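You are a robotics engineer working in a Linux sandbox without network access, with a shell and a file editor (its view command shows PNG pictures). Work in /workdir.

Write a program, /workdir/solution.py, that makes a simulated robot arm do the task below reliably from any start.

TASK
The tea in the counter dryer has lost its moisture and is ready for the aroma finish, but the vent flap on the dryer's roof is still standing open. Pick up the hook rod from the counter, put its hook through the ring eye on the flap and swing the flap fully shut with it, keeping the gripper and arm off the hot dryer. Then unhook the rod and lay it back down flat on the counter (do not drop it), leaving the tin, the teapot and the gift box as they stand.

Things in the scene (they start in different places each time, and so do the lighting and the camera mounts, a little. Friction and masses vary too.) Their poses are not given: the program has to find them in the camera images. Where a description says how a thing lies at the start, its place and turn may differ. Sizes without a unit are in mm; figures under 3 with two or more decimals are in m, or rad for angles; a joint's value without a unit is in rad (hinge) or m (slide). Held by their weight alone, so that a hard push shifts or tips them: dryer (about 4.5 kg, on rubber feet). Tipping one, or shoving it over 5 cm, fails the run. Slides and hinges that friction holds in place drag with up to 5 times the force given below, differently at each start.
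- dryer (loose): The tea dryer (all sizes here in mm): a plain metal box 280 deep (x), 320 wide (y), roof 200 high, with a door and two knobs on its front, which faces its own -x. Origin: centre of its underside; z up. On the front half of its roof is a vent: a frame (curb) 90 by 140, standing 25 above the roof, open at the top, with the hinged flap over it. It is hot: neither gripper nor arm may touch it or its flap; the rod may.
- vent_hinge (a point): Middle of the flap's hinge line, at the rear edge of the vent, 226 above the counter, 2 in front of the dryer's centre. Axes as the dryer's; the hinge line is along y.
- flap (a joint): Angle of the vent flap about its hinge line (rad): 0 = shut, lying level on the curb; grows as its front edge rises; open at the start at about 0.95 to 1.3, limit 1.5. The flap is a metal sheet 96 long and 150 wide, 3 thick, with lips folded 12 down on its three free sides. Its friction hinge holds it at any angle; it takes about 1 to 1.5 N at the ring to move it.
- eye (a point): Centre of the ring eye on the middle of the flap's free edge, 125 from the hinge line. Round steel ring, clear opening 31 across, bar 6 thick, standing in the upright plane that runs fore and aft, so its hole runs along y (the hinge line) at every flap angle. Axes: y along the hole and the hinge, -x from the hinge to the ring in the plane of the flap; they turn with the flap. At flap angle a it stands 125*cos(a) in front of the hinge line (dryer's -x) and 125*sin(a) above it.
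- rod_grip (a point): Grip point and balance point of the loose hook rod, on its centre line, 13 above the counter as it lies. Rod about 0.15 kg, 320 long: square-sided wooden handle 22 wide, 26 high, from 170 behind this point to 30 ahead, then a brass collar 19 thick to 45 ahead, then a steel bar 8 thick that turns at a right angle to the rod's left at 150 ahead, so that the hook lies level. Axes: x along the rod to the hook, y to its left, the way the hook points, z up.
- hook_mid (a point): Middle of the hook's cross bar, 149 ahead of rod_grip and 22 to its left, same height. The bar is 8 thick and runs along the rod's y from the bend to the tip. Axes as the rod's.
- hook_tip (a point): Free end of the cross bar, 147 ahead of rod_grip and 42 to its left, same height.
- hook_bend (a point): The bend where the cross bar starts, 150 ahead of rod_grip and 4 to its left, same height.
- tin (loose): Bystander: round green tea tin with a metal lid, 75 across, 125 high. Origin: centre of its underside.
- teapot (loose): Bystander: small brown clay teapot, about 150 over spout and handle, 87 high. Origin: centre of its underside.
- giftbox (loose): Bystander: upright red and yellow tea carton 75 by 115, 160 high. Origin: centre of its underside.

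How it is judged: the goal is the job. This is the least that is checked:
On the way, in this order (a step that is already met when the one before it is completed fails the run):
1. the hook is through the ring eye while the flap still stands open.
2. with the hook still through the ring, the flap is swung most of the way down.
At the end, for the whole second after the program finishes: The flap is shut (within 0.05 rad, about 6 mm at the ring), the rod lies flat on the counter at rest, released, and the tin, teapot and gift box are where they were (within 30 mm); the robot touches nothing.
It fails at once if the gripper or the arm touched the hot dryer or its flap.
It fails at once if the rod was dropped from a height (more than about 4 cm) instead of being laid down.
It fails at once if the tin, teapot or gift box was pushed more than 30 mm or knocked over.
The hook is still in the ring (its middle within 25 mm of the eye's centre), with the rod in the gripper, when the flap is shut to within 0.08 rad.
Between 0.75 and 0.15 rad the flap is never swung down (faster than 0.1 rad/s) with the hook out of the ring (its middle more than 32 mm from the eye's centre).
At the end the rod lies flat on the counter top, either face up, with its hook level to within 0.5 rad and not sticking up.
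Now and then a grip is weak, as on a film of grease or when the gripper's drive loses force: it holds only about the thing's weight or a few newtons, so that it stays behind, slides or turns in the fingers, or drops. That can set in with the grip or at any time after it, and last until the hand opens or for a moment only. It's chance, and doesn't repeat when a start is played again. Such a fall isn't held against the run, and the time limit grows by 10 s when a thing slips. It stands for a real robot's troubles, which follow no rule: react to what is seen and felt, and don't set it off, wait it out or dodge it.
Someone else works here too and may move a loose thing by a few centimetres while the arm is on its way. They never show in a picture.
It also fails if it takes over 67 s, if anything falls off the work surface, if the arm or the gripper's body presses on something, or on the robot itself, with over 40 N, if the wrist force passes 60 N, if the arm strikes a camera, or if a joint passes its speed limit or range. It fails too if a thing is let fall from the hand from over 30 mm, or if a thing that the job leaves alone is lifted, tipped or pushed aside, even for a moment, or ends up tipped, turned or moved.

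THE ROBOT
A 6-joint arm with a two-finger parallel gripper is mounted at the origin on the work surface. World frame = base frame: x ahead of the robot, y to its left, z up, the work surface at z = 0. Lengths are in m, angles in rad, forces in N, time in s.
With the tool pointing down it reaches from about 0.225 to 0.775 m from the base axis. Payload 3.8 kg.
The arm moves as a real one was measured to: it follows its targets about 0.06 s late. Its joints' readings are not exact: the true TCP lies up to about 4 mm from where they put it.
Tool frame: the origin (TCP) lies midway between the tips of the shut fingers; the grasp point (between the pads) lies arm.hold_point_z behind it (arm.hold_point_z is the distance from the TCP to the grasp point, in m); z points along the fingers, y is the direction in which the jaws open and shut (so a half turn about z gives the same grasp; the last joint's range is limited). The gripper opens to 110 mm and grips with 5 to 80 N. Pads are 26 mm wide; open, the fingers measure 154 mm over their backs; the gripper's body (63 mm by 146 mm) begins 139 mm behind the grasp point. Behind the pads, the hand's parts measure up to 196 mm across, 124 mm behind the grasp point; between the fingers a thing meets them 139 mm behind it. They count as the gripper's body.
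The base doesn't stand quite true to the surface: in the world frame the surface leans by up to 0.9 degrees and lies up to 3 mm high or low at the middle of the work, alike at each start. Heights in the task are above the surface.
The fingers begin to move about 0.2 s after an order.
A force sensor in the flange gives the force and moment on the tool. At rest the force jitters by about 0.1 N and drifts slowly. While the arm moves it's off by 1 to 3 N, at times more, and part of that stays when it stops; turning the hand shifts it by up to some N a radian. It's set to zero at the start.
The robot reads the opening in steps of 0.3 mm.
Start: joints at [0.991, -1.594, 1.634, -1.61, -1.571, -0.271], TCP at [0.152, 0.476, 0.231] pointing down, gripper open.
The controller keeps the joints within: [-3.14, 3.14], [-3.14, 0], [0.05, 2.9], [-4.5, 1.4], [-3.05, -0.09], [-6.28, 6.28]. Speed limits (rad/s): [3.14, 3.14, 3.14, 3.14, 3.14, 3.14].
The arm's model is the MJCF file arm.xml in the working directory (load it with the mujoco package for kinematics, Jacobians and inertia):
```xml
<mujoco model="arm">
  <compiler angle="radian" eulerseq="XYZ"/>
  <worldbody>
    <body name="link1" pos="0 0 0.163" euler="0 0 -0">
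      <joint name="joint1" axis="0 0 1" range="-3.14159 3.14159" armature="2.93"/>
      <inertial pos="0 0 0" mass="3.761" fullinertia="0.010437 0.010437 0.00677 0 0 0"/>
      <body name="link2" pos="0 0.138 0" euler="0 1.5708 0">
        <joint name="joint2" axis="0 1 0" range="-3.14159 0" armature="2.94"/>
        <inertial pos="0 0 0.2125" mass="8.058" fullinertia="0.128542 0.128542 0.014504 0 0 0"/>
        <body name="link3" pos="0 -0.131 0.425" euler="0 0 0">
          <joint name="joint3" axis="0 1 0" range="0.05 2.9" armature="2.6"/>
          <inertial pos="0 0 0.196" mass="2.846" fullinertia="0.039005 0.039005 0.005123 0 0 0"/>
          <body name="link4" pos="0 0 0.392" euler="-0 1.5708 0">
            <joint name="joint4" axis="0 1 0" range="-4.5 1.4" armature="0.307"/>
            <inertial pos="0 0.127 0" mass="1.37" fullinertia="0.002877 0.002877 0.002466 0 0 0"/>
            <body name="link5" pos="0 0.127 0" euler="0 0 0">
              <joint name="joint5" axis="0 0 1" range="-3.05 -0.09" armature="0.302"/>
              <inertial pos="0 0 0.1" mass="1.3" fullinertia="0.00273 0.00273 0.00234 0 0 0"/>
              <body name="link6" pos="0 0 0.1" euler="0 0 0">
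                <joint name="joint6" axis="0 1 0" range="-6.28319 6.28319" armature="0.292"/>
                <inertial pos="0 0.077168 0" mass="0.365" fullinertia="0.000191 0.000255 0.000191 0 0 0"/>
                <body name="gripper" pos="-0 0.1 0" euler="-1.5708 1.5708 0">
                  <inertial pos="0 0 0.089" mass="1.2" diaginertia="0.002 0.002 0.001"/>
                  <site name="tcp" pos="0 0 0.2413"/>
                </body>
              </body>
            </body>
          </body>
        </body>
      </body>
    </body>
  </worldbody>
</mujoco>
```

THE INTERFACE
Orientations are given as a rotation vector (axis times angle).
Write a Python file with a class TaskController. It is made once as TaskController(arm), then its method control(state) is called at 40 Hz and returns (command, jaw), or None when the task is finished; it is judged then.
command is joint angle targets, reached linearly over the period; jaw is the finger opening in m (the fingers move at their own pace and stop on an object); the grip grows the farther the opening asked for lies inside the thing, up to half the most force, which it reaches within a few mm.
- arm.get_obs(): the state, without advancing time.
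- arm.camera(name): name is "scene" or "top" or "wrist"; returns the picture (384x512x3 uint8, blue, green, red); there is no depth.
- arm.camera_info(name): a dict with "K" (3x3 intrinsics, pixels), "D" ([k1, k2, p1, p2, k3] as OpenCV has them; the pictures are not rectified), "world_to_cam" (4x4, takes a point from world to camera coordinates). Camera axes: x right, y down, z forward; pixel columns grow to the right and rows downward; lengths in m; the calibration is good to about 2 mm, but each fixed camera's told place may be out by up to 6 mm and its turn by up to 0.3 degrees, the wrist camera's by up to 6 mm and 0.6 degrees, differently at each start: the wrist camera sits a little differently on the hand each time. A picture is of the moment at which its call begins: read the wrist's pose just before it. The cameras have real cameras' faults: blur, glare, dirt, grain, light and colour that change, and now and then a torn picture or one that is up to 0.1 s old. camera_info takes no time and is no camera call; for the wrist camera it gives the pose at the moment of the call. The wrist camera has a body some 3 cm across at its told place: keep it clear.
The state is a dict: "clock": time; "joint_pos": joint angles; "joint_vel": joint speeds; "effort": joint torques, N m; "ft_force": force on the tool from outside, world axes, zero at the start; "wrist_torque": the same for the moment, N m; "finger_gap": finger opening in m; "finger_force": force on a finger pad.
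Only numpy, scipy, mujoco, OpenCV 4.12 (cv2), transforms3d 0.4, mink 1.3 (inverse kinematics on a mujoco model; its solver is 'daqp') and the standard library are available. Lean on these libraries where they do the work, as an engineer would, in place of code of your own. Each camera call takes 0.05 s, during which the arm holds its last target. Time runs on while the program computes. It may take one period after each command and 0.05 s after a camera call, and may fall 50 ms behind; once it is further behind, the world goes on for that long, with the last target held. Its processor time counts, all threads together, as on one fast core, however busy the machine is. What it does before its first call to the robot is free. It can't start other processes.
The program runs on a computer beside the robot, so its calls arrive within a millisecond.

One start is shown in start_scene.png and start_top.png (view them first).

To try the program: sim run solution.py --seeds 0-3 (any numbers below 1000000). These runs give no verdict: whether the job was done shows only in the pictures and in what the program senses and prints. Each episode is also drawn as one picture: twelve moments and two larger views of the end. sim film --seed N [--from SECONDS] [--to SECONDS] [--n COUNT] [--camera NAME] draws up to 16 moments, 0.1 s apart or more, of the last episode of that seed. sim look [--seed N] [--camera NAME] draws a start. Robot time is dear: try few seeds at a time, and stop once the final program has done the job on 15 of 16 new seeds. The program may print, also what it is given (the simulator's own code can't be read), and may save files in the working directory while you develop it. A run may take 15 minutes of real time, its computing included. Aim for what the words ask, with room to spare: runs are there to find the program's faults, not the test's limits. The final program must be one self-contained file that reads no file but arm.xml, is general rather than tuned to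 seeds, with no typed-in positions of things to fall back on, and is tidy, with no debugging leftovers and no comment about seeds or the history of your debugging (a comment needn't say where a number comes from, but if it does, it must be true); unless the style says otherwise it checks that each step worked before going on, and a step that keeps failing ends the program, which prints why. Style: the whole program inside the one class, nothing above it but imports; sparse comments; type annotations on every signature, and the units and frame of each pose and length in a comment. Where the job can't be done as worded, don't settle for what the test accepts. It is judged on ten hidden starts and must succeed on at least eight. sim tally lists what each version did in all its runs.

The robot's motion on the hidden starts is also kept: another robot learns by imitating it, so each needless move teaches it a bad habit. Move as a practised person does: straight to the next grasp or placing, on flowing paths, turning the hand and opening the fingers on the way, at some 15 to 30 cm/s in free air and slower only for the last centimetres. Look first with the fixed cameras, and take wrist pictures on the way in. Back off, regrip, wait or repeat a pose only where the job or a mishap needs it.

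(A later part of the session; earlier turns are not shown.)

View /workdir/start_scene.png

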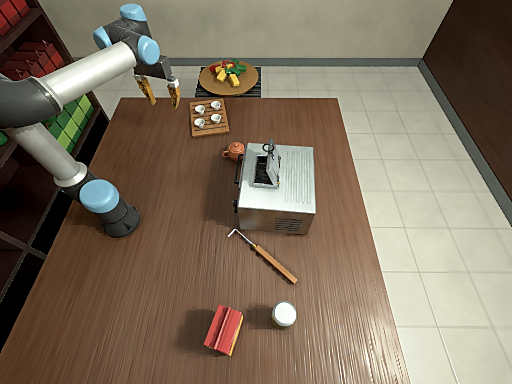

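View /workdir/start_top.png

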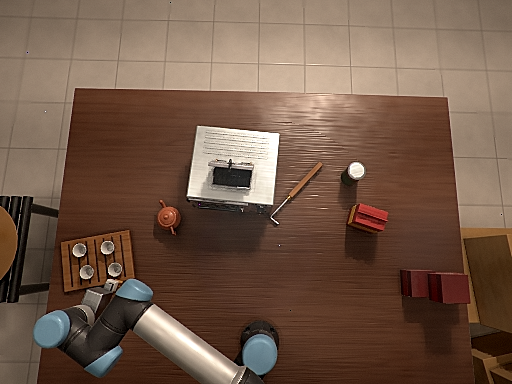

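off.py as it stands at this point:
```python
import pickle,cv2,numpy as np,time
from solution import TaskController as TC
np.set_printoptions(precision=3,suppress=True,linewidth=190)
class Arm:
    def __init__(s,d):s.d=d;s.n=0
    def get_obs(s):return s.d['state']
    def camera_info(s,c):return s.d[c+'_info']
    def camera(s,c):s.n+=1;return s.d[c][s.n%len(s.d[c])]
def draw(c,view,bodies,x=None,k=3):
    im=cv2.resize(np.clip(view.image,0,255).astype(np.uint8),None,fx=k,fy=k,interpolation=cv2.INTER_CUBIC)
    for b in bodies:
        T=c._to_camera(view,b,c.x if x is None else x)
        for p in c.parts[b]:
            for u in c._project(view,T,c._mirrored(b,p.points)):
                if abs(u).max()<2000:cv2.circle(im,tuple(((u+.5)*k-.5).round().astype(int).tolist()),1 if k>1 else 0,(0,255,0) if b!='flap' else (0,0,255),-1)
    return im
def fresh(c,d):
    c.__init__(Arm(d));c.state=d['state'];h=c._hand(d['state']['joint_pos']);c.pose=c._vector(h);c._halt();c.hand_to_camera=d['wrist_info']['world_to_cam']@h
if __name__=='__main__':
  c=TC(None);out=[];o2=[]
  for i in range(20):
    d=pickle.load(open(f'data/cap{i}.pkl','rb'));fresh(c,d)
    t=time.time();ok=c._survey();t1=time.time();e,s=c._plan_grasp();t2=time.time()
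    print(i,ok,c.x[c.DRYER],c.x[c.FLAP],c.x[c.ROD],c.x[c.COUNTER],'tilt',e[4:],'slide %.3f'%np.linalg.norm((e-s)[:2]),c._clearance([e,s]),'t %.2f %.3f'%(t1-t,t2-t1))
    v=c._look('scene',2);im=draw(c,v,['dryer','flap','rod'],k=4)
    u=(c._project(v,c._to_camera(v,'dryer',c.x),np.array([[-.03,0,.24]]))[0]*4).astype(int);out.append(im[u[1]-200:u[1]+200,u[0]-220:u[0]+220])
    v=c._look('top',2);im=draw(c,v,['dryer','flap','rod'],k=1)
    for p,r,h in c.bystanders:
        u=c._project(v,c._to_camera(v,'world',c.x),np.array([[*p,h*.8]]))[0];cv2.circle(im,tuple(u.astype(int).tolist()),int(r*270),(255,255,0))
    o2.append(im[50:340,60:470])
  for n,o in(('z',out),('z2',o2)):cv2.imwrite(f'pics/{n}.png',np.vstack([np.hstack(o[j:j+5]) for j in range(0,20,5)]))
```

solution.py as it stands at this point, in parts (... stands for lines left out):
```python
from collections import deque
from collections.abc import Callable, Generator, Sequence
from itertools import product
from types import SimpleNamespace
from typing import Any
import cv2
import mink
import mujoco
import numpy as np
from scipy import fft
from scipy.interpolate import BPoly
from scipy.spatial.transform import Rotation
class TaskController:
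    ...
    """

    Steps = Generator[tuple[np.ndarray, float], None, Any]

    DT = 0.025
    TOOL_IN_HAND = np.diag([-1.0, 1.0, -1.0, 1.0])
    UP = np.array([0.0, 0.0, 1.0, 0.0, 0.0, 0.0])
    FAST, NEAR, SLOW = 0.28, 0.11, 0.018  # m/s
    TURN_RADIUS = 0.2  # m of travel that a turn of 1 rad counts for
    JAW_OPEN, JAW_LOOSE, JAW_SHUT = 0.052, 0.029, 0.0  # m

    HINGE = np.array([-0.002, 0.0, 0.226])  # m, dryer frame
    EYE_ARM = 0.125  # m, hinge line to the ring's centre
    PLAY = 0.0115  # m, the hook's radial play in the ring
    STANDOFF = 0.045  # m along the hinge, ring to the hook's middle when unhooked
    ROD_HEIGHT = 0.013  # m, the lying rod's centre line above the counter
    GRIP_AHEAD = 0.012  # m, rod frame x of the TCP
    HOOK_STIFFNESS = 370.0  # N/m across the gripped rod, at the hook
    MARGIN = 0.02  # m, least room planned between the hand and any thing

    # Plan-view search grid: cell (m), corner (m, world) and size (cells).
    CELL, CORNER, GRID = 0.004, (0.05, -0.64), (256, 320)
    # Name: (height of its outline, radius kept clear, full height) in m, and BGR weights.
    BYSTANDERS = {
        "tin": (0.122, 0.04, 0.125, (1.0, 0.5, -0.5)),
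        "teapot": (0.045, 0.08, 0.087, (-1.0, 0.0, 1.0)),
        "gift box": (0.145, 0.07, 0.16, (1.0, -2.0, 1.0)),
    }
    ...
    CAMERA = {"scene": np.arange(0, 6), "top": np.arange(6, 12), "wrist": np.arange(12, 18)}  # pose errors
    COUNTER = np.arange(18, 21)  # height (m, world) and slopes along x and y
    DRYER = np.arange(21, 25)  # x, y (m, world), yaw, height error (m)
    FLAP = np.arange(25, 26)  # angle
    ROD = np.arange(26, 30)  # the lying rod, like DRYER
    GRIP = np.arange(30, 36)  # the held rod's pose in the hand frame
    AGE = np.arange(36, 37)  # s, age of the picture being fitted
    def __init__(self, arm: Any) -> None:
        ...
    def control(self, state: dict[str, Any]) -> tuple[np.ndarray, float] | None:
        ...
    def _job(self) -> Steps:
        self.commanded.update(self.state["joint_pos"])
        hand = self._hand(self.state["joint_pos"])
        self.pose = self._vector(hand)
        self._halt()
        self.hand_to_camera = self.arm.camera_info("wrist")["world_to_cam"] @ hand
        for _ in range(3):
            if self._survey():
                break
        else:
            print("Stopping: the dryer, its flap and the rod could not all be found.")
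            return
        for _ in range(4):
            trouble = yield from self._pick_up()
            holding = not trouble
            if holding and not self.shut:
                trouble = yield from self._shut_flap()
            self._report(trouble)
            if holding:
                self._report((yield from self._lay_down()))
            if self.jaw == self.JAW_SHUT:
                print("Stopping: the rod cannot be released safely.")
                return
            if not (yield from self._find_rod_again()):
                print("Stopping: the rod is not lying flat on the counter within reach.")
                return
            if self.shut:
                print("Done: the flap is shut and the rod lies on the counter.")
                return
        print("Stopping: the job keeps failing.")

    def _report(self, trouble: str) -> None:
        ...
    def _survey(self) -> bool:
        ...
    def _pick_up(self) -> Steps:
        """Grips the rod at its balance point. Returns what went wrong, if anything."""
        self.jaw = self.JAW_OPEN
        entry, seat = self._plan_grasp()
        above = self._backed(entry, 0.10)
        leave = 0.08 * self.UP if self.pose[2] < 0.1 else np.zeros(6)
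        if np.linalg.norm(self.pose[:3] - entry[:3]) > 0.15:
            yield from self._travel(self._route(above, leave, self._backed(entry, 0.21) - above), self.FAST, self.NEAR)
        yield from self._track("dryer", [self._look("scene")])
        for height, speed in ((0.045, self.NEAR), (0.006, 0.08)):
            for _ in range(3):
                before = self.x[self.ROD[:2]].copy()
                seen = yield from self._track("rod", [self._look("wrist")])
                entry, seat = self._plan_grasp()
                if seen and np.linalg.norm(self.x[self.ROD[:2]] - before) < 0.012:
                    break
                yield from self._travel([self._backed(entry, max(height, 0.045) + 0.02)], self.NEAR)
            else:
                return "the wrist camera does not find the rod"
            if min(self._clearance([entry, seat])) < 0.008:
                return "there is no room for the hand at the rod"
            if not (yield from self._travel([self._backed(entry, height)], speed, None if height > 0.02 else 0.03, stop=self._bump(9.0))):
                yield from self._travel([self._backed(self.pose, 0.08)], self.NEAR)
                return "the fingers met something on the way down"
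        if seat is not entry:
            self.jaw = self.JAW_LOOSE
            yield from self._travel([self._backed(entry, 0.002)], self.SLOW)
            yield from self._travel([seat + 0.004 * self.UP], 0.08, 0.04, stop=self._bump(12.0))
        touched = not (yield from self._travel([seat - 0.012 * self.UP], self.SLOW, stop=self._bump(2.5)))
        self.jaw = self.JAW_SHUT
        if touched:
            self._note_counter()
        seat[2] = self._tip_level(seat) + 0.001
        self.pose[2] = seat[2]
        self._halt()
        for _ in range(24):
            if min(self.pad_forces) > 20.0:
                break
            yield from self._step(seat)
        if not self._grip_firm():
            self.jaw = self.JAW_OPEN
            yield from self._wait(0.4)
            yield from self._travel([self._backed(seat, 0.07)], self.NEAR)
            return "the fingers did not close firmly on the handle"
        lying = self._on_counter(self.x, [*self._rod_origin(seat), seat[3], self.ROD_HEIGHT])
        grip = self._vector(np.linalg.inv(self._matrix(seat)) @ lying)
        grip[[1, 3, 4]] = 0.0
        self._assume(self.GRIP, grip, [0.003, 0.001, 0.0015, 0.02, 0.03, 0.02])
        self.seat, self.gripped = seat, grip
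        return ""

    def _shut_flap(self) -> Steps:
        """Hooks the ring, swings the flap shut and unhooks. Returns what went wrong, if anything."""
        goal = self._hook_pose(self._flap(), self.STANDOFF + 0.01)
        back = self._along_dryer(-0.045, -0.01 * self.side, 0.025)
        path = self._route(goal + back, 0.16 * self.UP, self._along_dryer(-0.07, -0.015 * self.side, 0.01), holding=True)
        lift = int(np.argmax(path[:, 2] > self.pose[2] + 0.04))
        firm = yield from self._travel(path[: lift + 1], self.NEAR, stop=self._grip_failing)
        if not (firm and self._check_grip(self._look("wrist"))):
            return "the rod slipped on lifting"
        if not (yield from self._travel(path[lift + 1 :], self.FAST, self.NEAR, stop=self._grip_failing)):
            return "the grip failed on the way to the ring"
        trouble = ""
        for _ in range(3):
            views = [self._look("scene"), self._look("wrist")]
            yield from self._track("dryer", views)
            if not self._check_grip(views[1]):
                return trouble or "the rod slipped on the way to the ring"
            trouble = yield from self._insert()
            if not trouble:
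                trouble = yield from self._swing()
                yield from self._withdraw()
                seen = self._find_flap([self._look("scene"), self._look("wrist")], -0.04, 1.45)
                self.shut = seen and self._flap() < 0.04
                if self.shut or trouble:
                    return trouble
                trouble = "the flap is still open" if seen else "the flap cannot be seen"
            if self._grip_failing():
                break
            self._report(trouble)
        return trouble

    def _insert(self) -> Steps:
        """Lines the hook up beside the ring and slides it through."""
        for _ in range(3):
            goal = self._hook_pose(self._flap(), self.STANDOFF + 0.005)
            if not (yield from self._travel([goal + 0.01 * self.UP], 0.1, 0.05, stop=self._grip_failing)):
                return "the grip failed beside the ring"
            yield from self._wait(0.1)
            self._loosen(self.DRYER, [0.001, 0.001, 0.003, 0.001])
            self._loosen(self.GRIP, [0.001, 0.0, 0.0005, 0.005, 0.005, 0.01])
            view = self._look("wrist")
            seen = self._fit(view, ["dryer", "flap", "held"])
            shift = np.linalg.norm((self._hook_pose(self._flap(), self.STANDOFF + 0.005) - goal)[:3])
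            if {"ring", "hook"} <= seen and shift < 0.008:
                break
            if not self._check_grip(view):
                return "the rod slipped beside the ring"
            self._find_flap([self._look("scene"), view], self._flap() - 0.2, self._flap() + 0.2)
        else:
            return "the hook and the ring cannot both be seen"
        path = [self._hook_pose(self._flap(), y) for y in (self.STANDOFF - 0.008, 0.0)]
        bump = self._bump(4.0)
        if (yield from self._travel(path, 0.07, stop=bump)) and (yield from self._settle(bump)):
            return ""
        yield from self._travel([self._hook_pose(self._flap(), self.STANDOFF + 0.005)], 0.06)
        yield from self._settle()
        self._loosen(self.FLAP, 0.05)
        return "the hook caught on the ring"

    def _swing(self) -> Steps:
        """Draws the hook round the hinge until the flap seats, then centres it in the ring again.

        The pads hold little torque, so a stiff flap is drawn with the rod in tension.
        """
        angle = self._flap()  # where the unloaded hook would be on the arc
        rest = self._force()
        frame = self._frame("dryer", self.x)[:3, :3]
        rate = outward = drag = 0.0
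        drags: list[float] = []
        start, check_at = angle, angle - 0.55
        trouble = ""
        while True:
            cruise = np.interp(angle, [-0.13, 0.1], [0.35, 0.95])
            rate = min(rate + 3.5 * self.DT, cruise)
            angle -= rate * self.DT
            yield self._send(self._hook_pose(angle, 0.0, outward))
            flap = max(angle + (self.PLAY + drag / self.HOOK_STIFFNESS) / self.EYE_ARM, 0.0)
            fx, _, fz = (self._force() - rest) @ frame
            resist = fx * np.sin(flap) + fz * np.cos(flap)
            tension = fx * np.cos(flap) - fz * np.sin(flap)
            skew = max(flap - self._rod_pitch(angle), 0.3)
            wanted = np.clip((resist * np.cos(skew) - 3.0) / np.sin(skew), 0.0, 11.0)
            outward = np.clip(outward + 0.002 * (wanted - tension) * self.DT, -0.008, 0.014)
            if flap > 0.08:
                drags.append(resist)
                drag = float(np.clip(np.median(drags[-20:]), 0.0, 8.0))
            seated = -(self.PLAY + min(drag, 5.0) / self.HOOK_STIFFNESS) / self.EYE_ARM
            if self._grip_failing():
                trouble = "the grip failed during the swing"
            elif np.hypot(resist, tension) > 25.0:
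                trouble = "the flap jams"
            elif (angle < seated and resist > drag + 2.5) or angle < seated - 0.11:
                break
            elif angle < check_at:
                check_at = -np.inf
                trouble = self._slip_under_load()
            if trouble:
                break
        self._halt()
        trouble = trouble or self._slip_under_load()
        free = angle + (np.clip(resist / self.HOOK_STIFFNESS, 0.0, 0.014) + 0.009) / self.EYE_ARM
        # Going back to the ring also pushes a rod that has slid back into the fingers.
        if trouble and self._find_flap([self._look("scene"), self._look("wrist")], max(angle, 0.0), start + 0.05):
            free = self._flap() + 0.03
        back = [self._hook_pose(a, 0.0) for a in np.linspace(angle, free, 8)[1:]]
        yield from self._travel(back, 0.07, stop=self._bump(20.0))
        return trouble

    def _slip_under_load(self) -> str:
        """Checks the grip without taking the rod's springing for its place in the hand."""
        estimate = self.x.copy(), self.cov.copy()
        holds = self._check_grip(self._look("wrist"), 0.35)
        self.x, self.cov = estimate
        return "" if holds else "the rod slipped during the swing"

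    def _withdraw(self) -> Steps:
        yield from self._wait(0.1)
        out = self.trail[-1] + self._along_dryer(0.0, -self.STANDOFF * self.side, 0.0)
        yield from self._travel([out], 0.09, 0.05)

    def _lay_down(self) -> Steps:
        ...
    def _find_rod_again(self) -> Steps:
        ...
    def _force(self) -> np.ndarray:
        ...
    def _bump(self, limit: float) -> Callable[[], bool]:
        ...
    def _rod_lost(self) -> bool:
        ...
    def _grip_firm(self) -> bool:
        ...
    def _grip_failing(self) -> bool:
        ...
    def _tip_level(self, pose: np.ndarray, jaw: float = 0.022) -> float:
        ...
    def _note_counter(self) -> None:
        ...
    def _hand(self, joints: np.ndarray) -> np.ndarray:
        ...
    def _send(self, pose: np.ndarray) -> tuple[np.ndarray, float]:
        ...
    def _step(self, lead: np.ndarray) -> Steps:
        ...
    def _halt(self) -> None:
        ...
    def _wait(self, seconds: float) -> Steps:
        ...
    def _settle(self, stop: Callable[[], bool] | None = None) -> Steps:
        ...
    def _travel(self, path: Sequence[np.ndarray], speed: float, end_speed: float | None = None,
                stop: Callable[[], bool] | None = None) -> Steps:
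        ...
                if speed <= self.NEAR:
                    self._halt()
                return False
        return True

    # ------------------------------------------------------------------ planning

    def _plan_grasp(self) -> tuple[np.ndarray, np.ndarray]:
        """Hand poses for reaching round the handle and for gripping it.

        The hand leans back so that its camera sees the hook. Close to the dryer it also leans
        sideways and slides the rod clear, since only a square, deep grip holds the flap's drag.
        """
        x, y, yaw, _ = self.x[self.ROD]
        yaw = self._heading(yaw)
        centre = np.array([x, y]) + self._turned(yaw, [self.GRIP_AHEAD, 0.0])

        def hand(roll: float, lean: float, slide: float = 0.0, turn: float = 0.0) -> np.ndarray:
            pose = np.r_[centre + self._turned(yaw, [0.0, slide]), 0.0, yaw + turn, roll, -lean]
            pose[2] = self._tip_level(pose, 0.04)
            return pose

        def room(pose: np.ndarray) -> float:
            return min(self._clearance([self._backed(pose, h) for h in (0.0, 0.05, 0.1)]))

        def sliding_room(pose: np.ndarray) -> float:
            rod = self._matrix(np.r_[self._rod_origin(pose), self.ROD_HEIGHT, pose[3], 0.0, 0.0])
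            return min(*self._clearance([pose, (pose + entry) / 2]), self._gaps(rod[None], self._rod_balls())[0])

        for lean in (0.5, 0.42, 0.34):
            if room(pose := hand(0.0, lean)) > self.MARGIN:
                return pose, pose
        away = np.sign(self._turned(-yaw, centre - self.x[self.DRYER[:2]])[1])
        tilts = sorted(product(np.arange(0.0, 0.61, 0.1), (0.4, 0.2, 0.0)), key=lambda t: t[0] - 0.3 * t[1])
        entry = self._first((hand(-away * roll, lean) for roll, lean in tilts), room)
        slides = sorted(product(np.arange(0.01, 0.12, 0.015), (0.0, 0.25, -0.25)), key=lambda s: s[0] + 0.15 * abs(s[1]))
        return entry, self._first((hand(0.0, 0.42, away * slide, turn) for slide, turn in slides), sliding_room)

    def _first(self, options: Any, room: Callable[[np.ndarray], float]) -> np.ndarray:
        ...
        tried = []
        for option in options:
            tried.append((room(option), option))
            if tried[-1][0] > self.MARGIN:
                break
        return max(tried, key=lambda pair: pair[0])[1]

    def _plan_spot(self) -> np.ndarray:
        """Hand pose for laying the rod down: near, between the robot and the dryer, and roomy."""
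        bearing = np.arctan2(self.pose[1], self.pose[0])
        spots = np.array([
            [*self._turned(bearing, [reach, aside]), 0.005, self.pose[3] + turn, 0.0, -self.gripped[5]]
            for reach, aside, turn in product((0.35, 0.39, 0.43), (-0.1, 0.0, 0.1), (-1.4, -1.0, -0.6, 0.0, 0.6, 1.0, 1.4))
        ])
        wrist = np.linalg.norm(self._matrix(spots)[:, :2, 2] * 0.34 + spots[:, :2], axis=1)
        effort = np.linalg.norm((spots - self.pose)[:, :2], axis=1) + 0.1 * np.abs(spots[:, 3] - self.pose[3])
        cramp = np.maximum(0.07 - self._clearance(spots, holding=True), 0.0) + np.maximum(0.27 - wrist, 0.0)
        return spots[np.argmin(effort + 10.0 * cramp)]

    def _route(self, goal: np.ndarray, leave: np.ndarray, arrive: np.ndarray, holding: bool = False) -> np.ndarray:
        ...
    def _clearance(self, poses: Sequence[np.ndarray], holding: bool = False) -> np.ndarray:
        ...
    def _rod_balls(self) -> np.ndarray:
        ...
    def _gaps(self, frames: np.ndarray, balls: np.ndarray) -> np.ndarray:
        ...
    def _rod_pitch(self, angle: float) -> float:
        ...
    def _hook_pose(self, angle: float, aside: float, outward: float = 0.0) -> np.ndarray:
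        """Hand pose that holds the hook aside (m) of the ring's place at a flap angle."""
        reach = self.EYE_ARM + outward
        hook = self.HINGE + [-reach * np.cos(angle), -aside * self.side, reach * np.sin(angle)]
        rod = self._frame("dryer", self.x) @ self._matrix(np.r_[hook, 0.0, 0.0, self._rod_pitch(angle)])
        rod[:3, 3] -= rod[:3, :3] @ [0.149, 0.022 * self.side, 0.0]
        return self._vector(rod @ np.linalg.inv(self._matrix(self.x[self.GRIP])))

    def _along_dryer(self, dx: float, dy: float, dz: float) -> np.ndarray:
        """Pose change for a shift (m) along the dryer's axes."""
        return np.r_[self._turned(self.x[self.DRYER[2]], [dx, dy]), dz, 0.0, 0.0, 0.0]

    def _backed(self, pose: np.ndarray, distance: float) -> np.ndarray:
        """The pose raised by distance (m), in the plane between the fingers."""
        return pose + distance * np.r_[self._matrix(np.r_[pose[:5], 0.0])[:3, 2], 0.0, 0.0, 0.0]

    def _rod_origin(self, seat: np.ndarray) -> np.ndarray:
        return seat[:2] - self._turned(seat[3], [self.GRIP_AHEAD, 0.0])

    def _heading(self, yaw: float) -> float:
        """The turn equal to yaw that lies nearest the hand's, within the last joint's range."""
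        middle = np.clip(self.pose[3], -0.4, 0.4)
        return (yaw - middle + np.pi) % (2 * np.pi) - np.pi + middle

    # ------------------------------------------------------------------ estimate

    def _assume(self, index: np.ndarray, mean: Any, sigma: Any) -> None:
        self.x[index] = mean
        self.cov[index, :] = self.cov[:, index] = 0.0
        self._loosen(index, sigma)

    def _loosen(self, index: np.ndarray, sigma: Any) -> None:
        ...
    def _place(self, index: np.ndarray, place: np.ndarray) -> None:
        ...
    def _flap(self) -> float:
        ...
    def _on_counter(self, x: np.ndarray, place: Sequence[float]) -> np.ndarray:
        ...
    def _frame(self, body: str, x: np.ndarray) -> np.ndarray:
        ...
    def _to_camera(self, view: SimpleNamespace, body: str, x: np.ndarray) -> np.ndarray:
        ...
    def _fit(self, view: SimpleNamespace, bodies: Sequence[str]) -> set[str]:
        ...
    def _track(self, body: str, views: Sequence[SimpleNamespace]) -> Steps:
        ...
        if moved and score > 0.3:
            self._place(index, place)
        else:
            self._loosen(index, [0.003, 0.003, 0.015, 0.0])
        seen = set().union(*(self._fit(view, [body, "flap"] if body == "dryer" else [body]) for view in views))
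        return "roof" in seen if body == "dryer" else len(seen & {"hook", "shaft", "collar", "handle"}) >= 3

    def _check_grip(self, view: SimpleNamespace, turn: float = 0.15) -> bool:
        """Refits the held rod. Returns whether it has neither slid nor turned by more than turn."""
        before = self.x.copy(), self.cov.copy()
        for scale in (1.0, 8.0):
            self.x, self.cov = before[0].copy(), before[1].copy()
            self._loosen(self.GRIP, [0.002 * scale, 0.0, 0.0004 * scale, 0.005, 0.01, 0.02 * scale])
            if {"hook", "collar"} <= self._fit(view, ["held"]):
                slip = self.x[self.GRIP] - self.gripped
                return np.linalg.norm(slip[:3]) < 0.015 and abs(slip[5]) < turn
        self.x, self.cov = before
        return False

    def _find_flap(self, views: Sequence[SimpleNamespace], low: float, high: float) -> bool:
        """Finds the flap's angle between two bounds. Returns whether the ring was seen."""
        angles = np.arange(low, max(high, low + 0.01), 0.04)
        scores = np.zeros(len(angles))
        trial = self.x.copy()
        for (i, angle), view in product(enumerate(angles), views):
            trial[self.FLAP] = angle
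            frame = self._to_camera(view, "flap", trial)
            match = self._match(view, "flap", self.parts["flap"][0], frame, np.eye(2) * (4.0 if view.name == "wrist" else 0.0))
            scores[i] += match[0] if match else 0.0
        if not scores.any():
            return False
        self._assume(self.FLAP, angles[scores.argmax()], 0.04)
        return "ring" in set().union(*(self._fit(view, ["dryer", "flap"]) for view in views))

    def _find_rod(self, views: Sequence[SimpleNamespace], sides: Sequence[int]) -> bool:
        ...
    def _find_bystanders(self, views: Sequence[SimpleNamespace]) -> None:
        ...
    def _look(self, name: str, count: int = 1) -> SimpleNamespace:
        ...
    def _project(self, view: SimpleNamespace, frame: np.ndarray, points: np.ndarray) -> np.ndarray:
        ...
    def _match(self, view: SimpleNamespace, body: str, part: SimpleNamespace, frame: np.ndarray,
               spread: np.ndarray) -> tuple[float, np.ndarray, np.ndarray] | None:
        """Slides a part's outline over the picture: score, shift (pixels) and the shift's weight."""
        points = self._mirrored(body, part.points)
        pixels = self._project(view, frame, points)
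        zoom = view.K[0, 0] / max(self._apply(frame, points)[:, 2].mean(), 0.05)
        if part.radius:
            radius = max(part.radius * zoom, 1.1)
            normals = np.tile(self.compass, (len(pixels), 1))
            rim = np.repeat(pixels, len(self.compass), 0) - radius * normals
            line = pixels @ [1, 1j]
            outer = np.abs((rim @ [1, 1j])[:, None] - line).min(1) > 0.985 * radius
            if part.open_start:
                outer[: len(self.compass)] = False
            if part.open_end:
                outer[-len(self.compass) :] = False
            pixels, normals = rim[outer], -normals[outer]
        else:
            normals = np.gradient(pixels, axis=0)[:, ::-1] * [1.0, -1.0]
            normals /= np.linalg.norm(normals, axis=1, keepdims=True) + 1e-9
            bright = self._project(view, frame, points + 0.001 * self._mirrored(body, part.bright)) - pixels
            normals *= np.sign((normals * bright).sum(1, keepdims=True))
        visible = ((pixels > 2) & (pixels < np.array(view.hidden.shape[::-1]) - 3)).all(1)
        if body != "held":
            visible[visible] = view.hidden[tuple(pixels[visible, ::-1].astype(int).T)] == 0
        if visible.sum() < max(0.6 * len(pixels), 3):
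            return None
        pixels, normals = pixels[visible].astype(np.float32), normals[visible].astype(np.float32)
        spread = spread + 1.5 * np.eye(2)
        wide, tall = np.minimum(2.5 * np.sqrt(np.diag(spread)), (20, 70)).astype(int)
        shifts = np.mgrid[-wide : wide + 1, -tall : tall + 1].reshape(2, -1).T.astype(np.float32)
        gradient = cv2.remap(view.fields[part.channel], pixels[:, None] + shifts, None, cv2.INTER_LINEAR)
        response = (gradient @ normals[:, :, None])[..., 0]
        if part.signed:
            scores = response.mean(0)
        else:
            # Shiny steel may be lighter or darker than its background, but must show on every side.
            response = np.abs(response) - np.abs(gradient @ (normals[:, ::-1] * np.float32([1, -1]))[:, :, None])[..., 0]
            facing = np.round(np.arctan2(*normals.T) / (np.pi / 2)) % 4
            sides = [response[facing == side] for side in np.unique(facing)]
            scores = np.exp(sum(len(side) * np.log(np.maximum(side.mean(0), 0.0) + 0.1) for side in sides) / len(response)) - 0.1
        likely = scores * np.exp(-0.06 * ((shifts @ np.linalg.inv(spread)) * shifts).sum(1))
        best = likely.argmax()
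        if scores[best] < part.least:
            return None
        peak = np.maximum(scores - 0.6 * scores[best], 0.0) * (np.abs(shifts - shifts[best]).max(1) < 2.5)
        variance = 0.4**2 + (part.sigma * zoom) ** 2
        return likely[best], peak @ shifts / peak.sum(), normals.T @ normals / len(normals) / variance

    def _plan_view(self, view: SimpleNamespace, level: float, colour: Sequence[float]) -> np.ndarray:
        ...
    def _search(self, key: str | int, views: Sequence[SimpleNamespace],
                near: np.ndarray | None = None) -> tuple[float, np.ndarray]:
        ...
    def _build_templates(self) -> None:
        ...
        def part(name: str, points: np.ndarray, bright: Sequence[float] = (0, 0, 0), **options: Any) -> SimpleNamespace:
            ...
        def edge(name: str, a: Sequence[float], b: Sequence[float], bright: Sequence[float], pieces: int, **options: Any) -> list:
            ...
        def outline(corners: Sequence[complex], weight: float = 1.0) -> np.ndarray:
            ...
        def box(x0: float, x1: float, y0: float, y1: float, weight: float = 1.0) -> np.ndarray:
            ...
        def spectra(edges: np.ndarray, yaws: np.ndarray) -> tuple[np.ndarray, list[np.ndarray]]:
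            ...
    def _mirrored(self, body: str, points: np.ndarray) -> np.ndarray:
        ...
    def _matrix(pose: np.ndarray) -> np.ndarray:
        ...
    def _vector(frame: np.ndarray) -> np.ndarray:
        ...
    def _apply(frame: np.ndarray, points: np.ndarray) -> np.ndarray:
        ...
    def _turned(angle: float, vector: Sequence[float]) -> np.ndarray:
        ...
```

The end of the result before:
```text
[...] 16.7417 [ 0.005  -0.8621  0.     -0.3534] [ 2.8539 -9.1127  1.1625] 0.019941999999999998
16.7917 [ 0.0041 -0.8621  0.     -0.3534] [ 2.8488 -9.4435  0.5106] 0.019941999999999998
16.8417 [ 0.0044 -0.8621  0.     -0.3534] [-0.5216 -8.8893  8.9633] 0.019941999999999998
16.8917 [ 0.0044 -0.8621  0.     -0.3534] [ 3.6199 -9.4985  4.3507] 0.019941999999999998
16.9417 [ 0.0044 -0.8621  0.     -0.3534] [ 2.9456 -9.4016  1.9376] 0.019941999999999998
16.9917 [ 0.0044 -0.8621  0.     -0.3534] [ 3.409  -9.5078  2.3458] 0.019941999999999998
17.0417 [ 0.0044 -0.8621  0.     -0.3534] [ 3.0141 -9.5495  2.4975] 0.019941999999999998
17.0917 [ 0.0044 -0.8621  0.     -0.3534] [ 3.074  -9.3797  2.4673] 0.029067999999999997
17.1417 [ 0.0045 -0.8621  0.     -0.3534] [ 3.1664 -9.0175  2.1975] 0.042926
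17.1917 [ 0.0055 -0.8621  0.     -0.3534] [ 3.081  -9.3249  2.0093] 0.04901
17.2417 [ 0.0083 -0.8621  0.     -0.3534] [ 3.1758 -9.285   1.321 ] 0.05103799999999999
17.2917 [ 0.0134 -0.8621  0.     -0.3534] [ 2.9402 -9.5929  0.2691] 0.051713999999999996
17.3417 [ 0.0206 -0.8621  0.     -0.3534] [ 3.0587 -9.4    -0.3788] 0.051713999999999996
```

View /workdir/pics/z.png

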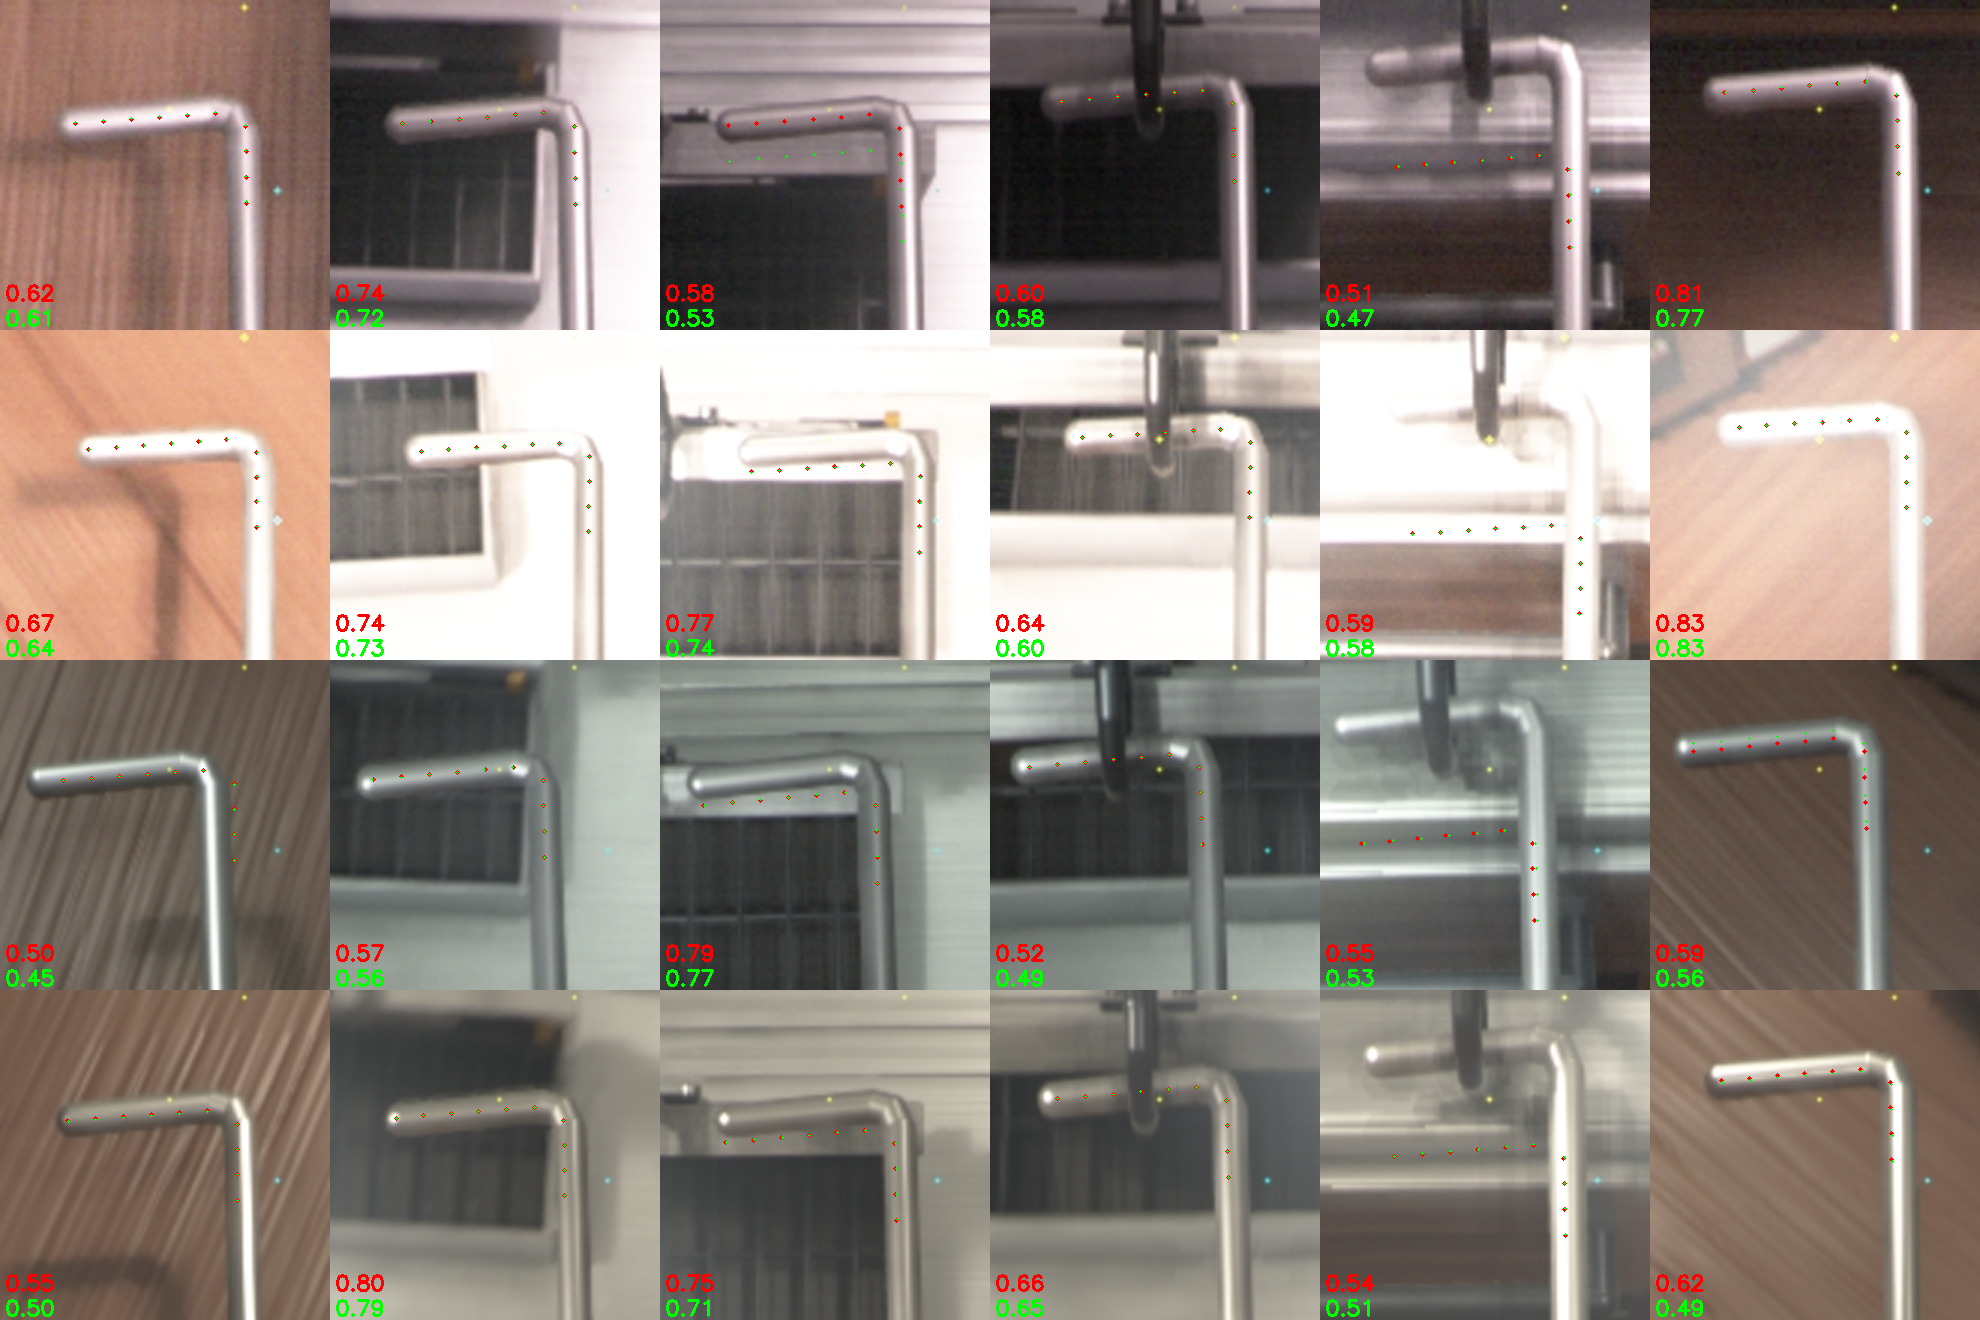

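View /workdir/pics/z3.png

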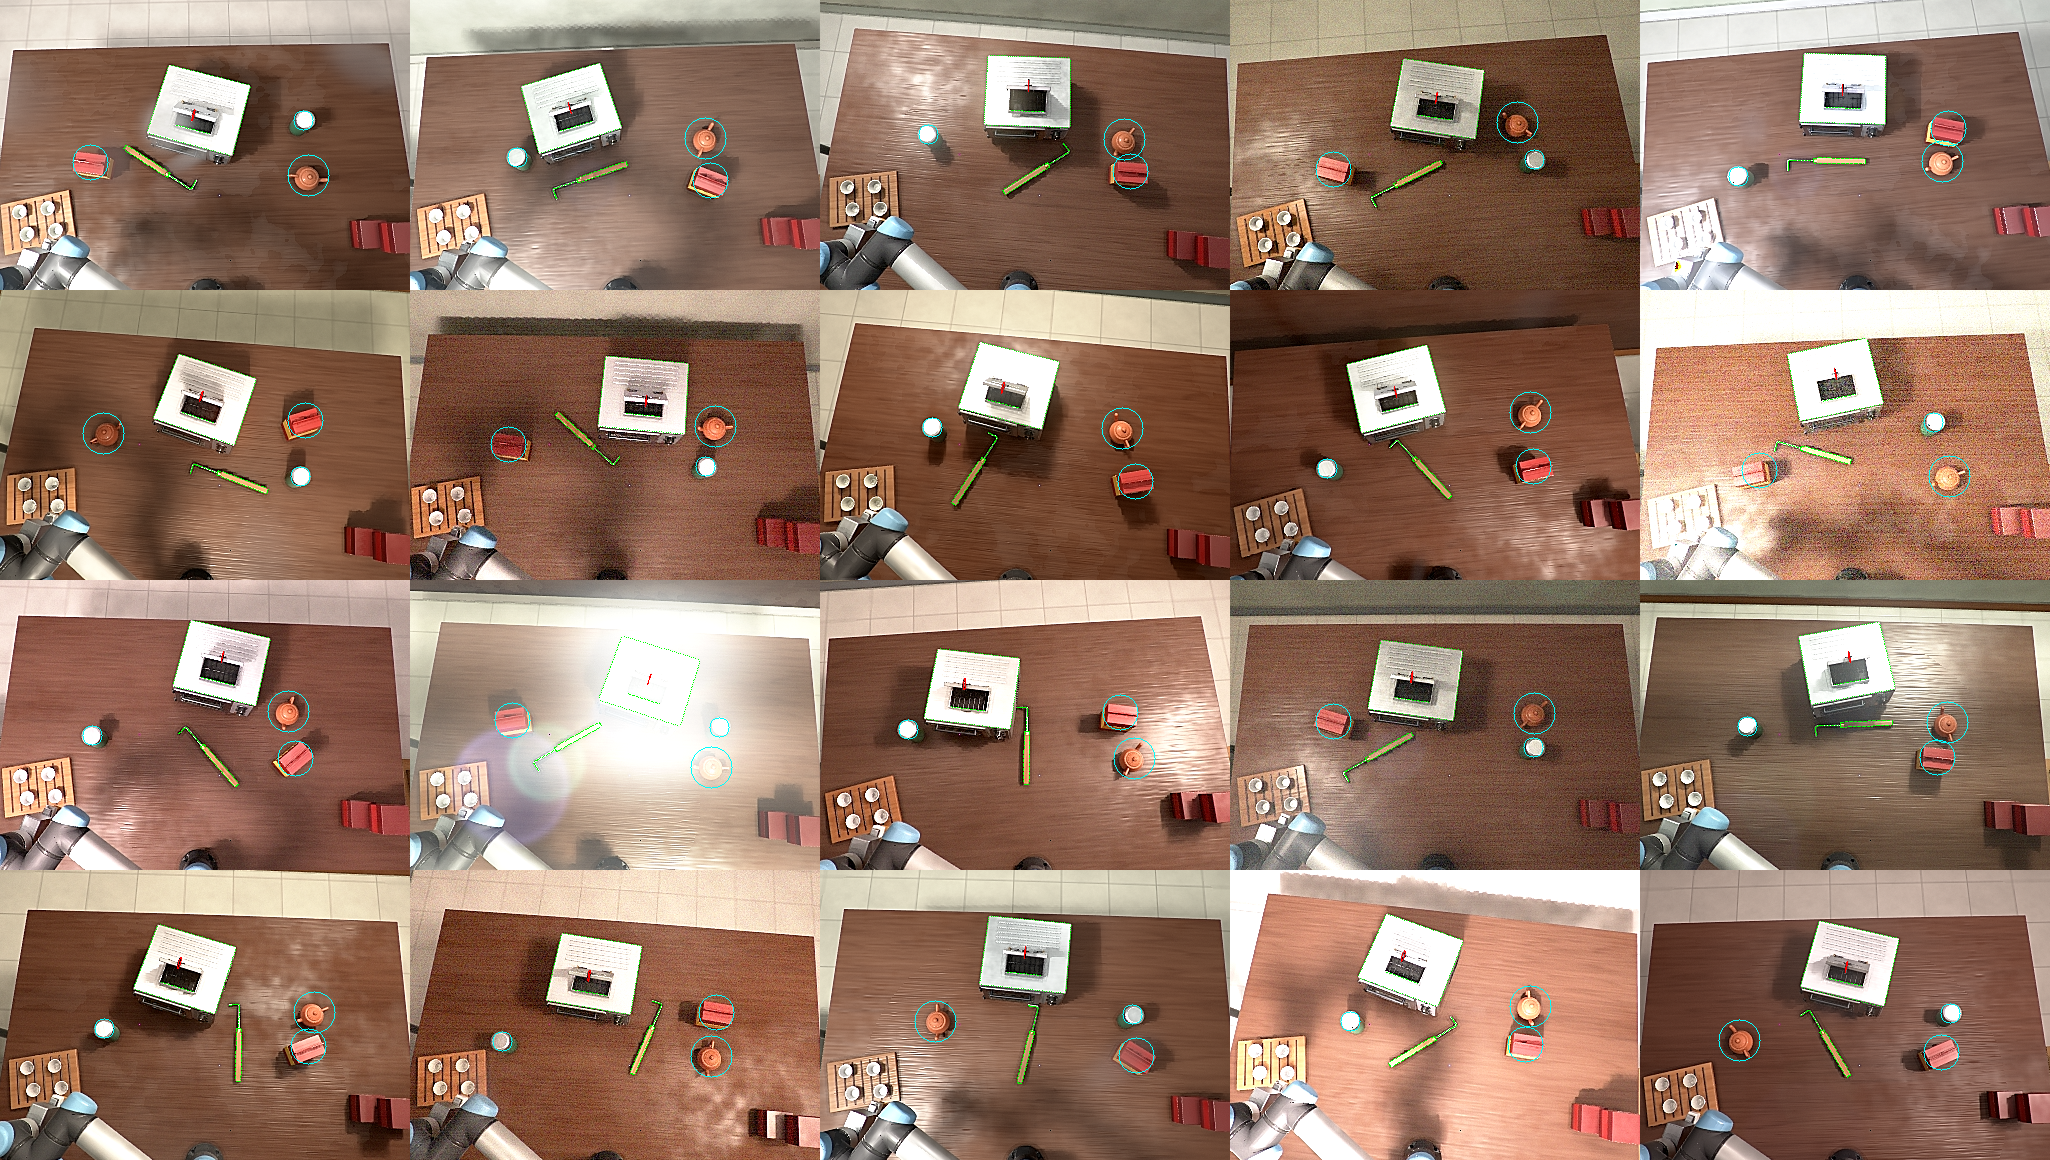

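```bash
cd /workdir; python - <<'E'
s=open('solution.py').read()
def rep(a,b):
    global s
    assert s.count(a)==1,(s.count(a),a);s=s.replace(a,b)
def block(a,b,new):
    global s
    i=s.index(a);j=s.index(b,i);s=s[:i]+new+s[j:]
block("        if part.signed:\n","        likely =","""        if not part.signed:
            response = np.abs(response) - np.abs(gradient @ (normals[:, ::-1] * np.float32([1, -1]))[:, :, None])[..., 0]
        scores = response.mean(0)
""")
block("    def _plan_grasp","    def _plan_spot",'''    def _grasp_pose(self, roll: float, lean: float, slide: float = 0.0, turn: float = 0.0) -> np.ndarray:
        """Hand pose at the lying rod, leaning sideways and back, slid (m) to the rod's left and turned."""
        x, y, yaw, _ = self.x[self.ROD]
        middle = np.clip(self.pose[3], -0.4, 0.4)
        yaw = (yaw - middle + np.pi) % (2 * np.pi) - np.pi + middle
        pose = np.r_[[x, y] + self._turned(yaw, [self.GRIP_AHEAD, slide]), 0.0, yaw + turn, roll, -lean]
        pose[2] = self._tip_level(pose, 0.04)
        return pose

    def _entry_room(self, entry: np.ndarray) -> float:
        return min(self._clearance([self._backed(entry, height) for height in (0.0, 0.05, 0.1)]))

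    def _plan_grasp(self) -> tuple[tuple[float, ...], tuple[float, ...]]:
        """Arguments of _grasp_pose for reaching round the handle and for gripping it.

        The hand leans back so that its camera sees the hook. Close to the dryer it also leans
        sideways and slides the rod clear, since only a square, deep grip holds the flap's drag.
        """
        for lean in (0.5, 0.42, 0.34):
            if self._entry_room(self._grasp_pose(0.0, lean)) > self.MARGIN:
                return (0.0, lean), (0.0, lean)

        def entry_merit(way: tuple[float, ...]) -> float:
            return min(self._entry_room(self._grasp_pose(*way)), self.MARGIN) - 0.012 * abs(way[0]) + 0.004 * way[1]

        def seat_merit(way: tuple[float, ...]) -> float:
            seat = self._grasp_pose(*way)
            rod = self._matrix(np.r_[self._rod_origin(seat), self.ROD_HEIGHT, seat[3], 0.0, 0.0])
            room = min(*self._clearance([seat, (seat + entry) / 2]), self._gaps(rod[None], self._rod_balls())[0])
            return min(room, self.MARGIN) - 0.04 * abs(way[2]) - 0.008 * abs(way[3])

        away = np.sign(self._turned(-self.x[self.ROD[2]], self.x[self.ROD[:2]] - self.x[self.DRYER[:2]])[1])
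        way_in = max(product(-away * np.arange(0.0, 0.61, 0.1), (0.4, 0.2, 0.0)), key=entry_merit)
        entry = self._grasp_pose(*way_in)
        return way_in, max(product([0.0], [0.42], away * np.arange(0.01, 0.12, 0.015), (0.0, 0.25, -0.25)), key=seat_merit)

''')
block("    def _heading","    # ------------------------------------------------------------------ estimate","")
rep("MARGIN = 0.02 ","MARGIN = 0.022 ")
block("        entry, seat = self._plan_grasp()\n        above","            self.jaw = self.JAW_LOOSE",'''        ways = self._plan_grasp()
        entry = self._grasp_pose(*ways[0])
        if np.linalg.norm(self.pose[:3] - entry[:3]) > 0.13 or abs(self.pose[3] - entry[3]) > 0.4:
            above = self._backed(entry, 0.1)
            leave = max(0.2 - self.pose[2], 0.0) * self.UP
            yield from self._travel(self._route(above, leave, self._backed(entry, 0.21) - above), self.FAST, self.NEAR)
        yield from self._track("dryer", [self._look("scene")])
        for height, end_speed in ((0.045, self.NEAR), (0.006, 0.03)):
            for _ in range(3):
                before = self.x[self.ROD[:2]].copy()
                seen = yield from self._track("rod", [self._look("wrist")])
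                if not seen:
                    self._find_rod([self._look("scene"), self._look("top")], [self.side])
                moved = np.linalg.norm(self.x[self.ROD[:2]] - before) > 0.012
                if moved or self._entry_room(self._grasp_pose(*ways[0])) < 0.012:
                    ways = self._plan_grasp()
                entry, seat = (self._grasp_pose(*way) for way in ways)
                if seen and not moved:
                    break
                yield from self._travel([self._backed(entry, 0.07)], self.NEAR)
            else:
                return "the wrist camera does not find the rod"
            if min(self._clearance([entry, seat])) < 0.006:
                return "there is no room for the hand at the rod"
            if not (yield from self._travel([self._backed(entry, height)], self.NEAR, end_speed, stop=self._bump(9.0))):
                yield from self._travel([self._backed(self.pose, 0.08)], self.NEAR)
                return "the fingers met something on the way down"
        if ways[0] != ways[1]:
''')
rep("0.28, 0.11, 0.018","0.28, 0.12, 0.018")
block("        goal = self._hook_pose(self._flap(), self.STANDOFF + 0.01)","        lift =",'''        path = self._route(self._viewpoint(), 0.16 * self.UP, self._along_dryer(-0.07, 0.0, 0.0), holding=True)
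''')
rep('''        for _ in range(3):
            views = [self._look("scene"), self._look("wrist")]
''','''        for attempt in range(3):
            if attempt:
                yield from self._travel([self._viewpoint()], self.NEAR, 0.05)
            views = [self._look("scene"), self._look("wrist")]
''')
rep('''                return trouble or "the rod slipped on the way to the ring"''','''                return "the rod has slipped in the fingers"''')
rep('''            if self._grip_failing():
                break
            self._report(trouble)
        return trouble
''','''            if self._grip_failing():
                return trouble
            self._report(trouble)
        return "the hook keeps missing the ring"
''')
block("            self._loosen(self.GRIP, [0.001,","        path = [self._hook_pose",'''            view = self._look("wrist")
            if self._rod_slid(view):
                return "the rod slipped beside the ring"
            seen = "ring" in self._fit(view, ["dryer", "flap"])
            seen = seen or self._find_flap([self._look("scene"), view], self._flap() - 0.2, self._flap() + 0.2)
            if seen and np.linalg.norm((self._hook_pose(self._flap(), self.STANDOFF + 0.005) - goal)[:3]) < 0.01:
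                break
        else:
            return "the ring cannot be seen"
''')
rep('''            elif angle < check_at:
                check_at = -np.inf
                trouble = self._slip_under_load()
            if trouble:
                break
        self._halt()
        trouble = trouble or self._slip_under_load()
''','''            elif angle < check_at:
                check_at = -np.inf
                if self._rod_slid(self._look("wrist")):
                    trouble = "the rod slipped during the swing"
            if trouble:
                break
        self._halt()
        if not trouble and self._rod_slid(self._look("wrist")):
            trouble = "the rod slipped as the flap closed"
''')
block("    def _slip_under_load","    def _withdraw","")
rep('''view: SimpleNamespace, turn: float = 0.15) -> bool:
        """Refits the held rod. Returns whether it has neither slid nor turned by more than turn."""''','''view: SimpleNamespace) -> bool:
        """Refits the held rod. Returns whether it still sits much as it was gripped."""''')
rep("abs(slip[5]) < turn","abs(slip[5]) < 0.17")
rep('''    def _find_flap(''','''    def _rod_slid(self, view: SimpleNamespace) -> bool:
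        """Goes by the brass collar, which shows even where the steel is lost against the dryer."""
        collar = next(part for part in self.parts["held"] if part.name == "collar")
        match = self._match(view, "held", collar, self._to_camera(view, "held", self.x), np.diag([6.0, 80.0]))
        return match is None or abs(match[1][1]) > 16.0

    def _find_flap(''')
rep('''    def _along_dryer(''','''    def _viewpoint(self) -> np.ndarray:
        """Hand pose short of the ring, from which the wrist camera sees the roof and the hook."""
        return self._hook_pose(self._flap(), self.STANDOFF + 0.015) + self._along_dryer(-0.045, 0.0, 0.025)

    def _along_dryer(''')
open('solution.py','w').write(s)
s=open('off.py').read()
s=s.replace("e,s=c._plan_grasp()","e,s=[c._grasp_pose(*w) for w in c._plan_grasp()]")
open('off.py','w').write(s)
E
OMP_NUM_THREADS=1 python off.py | cut -d' ' -f1,2,14- | grep -v 'slide 0.000'; python mk.py; sim run dbg.py --seeds 3-9 | grep -v drawn
```

```text
0 True [ 0.5    0.177 -2.158  0.   ] [ 0.001 -0.008  0.016] tilt [ 0.4 -0.4] slide 0.070 [0.034 0.027] t 0.15 0.018
1 True [ 0.474  0.12   1.865 -0.   ] [-0.001 -0.009  0.011] tilt [-0.2 -0.2] slide 0.040 [0.025 0.032] t 0.15 0.018
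4 True  0.087  1.457 -0.   ] [-0.002 -0.007  0.007] tilt [-0.2 -0.4] slide 0.040 [0.024 0.035] t 0.14 0.018
6 True 0.58   0.112 -2.278  0.   ] [-0.002 -0.008  0.007] tilt [ 0.  -0.4] slide 0.025 [0.016 0.037] t 0.15 0.018
9 True 1.248 0.   ] [ 0.002 -0.005  0.01 ] tilt [-0.3 -0.4] slide 0.025 [0.029 0.029] t 0.15 0.018
12 True [ 0.526 -0.011 -0.078 -0.   ] [-0.001 -0.004  0.013] tilt [ 0.1 -0.4] slide 0.025 [0.026 0.032] t 0.15 0.018
13 True [ 0.465  0.248  2.077 -0.   ] [ 0.001 -0.005  0.011] tilt [-0. -0.] slide 0.055 [0.036 0.029] t 0.15 0.018
14 True 0.581 -0.029  1.637  0.   ] [-0.002 -0.014  0.009] tilt [-0.5 -0.4] slide 0.070 [0.022 0.026] t 0.15 0.018
seed 3: ran (17.75 s, 0.15 s of it while the program computed)
  peaks (forces smoothed over 0.04 s; joint_speed as a share of its limit): {'wrist_N': 7.07, 'joint_speed': 0.71}; upsets: ['rod was moved 25 mm at 2.0 s']
  printed:
    Done: the flap is shut and the rod lies on the counter.
    data/r_7491.pkl flap0 1.29 end 0.011 
seed 4: ran (17.47 s, 0.15 s of it while the program computed)
  peaks (forces smoothed over 0.04 s; joint_speed as a share of its limit): {'wrist_N': 8.43, 'joint_speed': 0.76}
  printed:
    Done: the flap is shut and the rod lies on the counter.
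    data/r_7059.pkl flap0 1.19 end 0.014 
seed 5: ran (17.89 s, 0.17 s of it while the program computed)
  peaks (forces smoothed over 0.04 s; joint_speed as a share of its limit): {'wrist_N': 11.19, 'joint_speed': 0.61}
  printed:
    Done: the flap is shut and the rod lies on the counter.
    data/r_7738.pkl flap0 1.04 end 0.017 
seed 6: ran (18.52 s, 0.17 s of it while the program computed)
  peaks (forces smoothed over 0.04 s; joint_speed as a share of its limit): {'wrist_N': 7.04, 'joint_speed': 0.74}
  printed:
    Done: the flap is shut and the rod lies on the counter.
    data/r_7256.pkl flap0 1.00 end 0.021 
seed 7: ran (16.76 s, 0.13 s of it while the program computed)
  peaks (forces smoothed over 0.04 s; joint_speed as a share of its limit): {'wrist_N': 10.45, 'joint_speed': 0.3}
  printed:
    Done: the flap is shut and the rod lies on the counter.
    data/r_7475.pkl flap0 1.00 end 0.012 
seed 8: ran (17.17 s, 0.12 s of it while the program computed)
  peaks (forces smoothed over 0.04 s; joint_speed as a share of its limit): {'wrist_N': 10.07, 'joint_speed': 0.73}; upsets: ['rod was moved 16 mm at 2.3 s']
  printed:
    Done: the flap is shut and the rod lies on the counter.
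    data/r_7556.pkl flap0 1.02 end 0.016 
seed 9: ran (18.64 s, 0.17 s of it while the program computed)
  peaks (forces smoothed over 0.04 s; joint_speed as a share of its limit): {'wrist_N': 13.1, 'joint_speed': 0.26}; upsets: ['rod was moved 22 mm at 2.2 s']
  printed:
    Done: the flap is shut and the rod lies on the counter.
    data/r_7882.pkl flap0 1.22 end 0.014 
7 run
```

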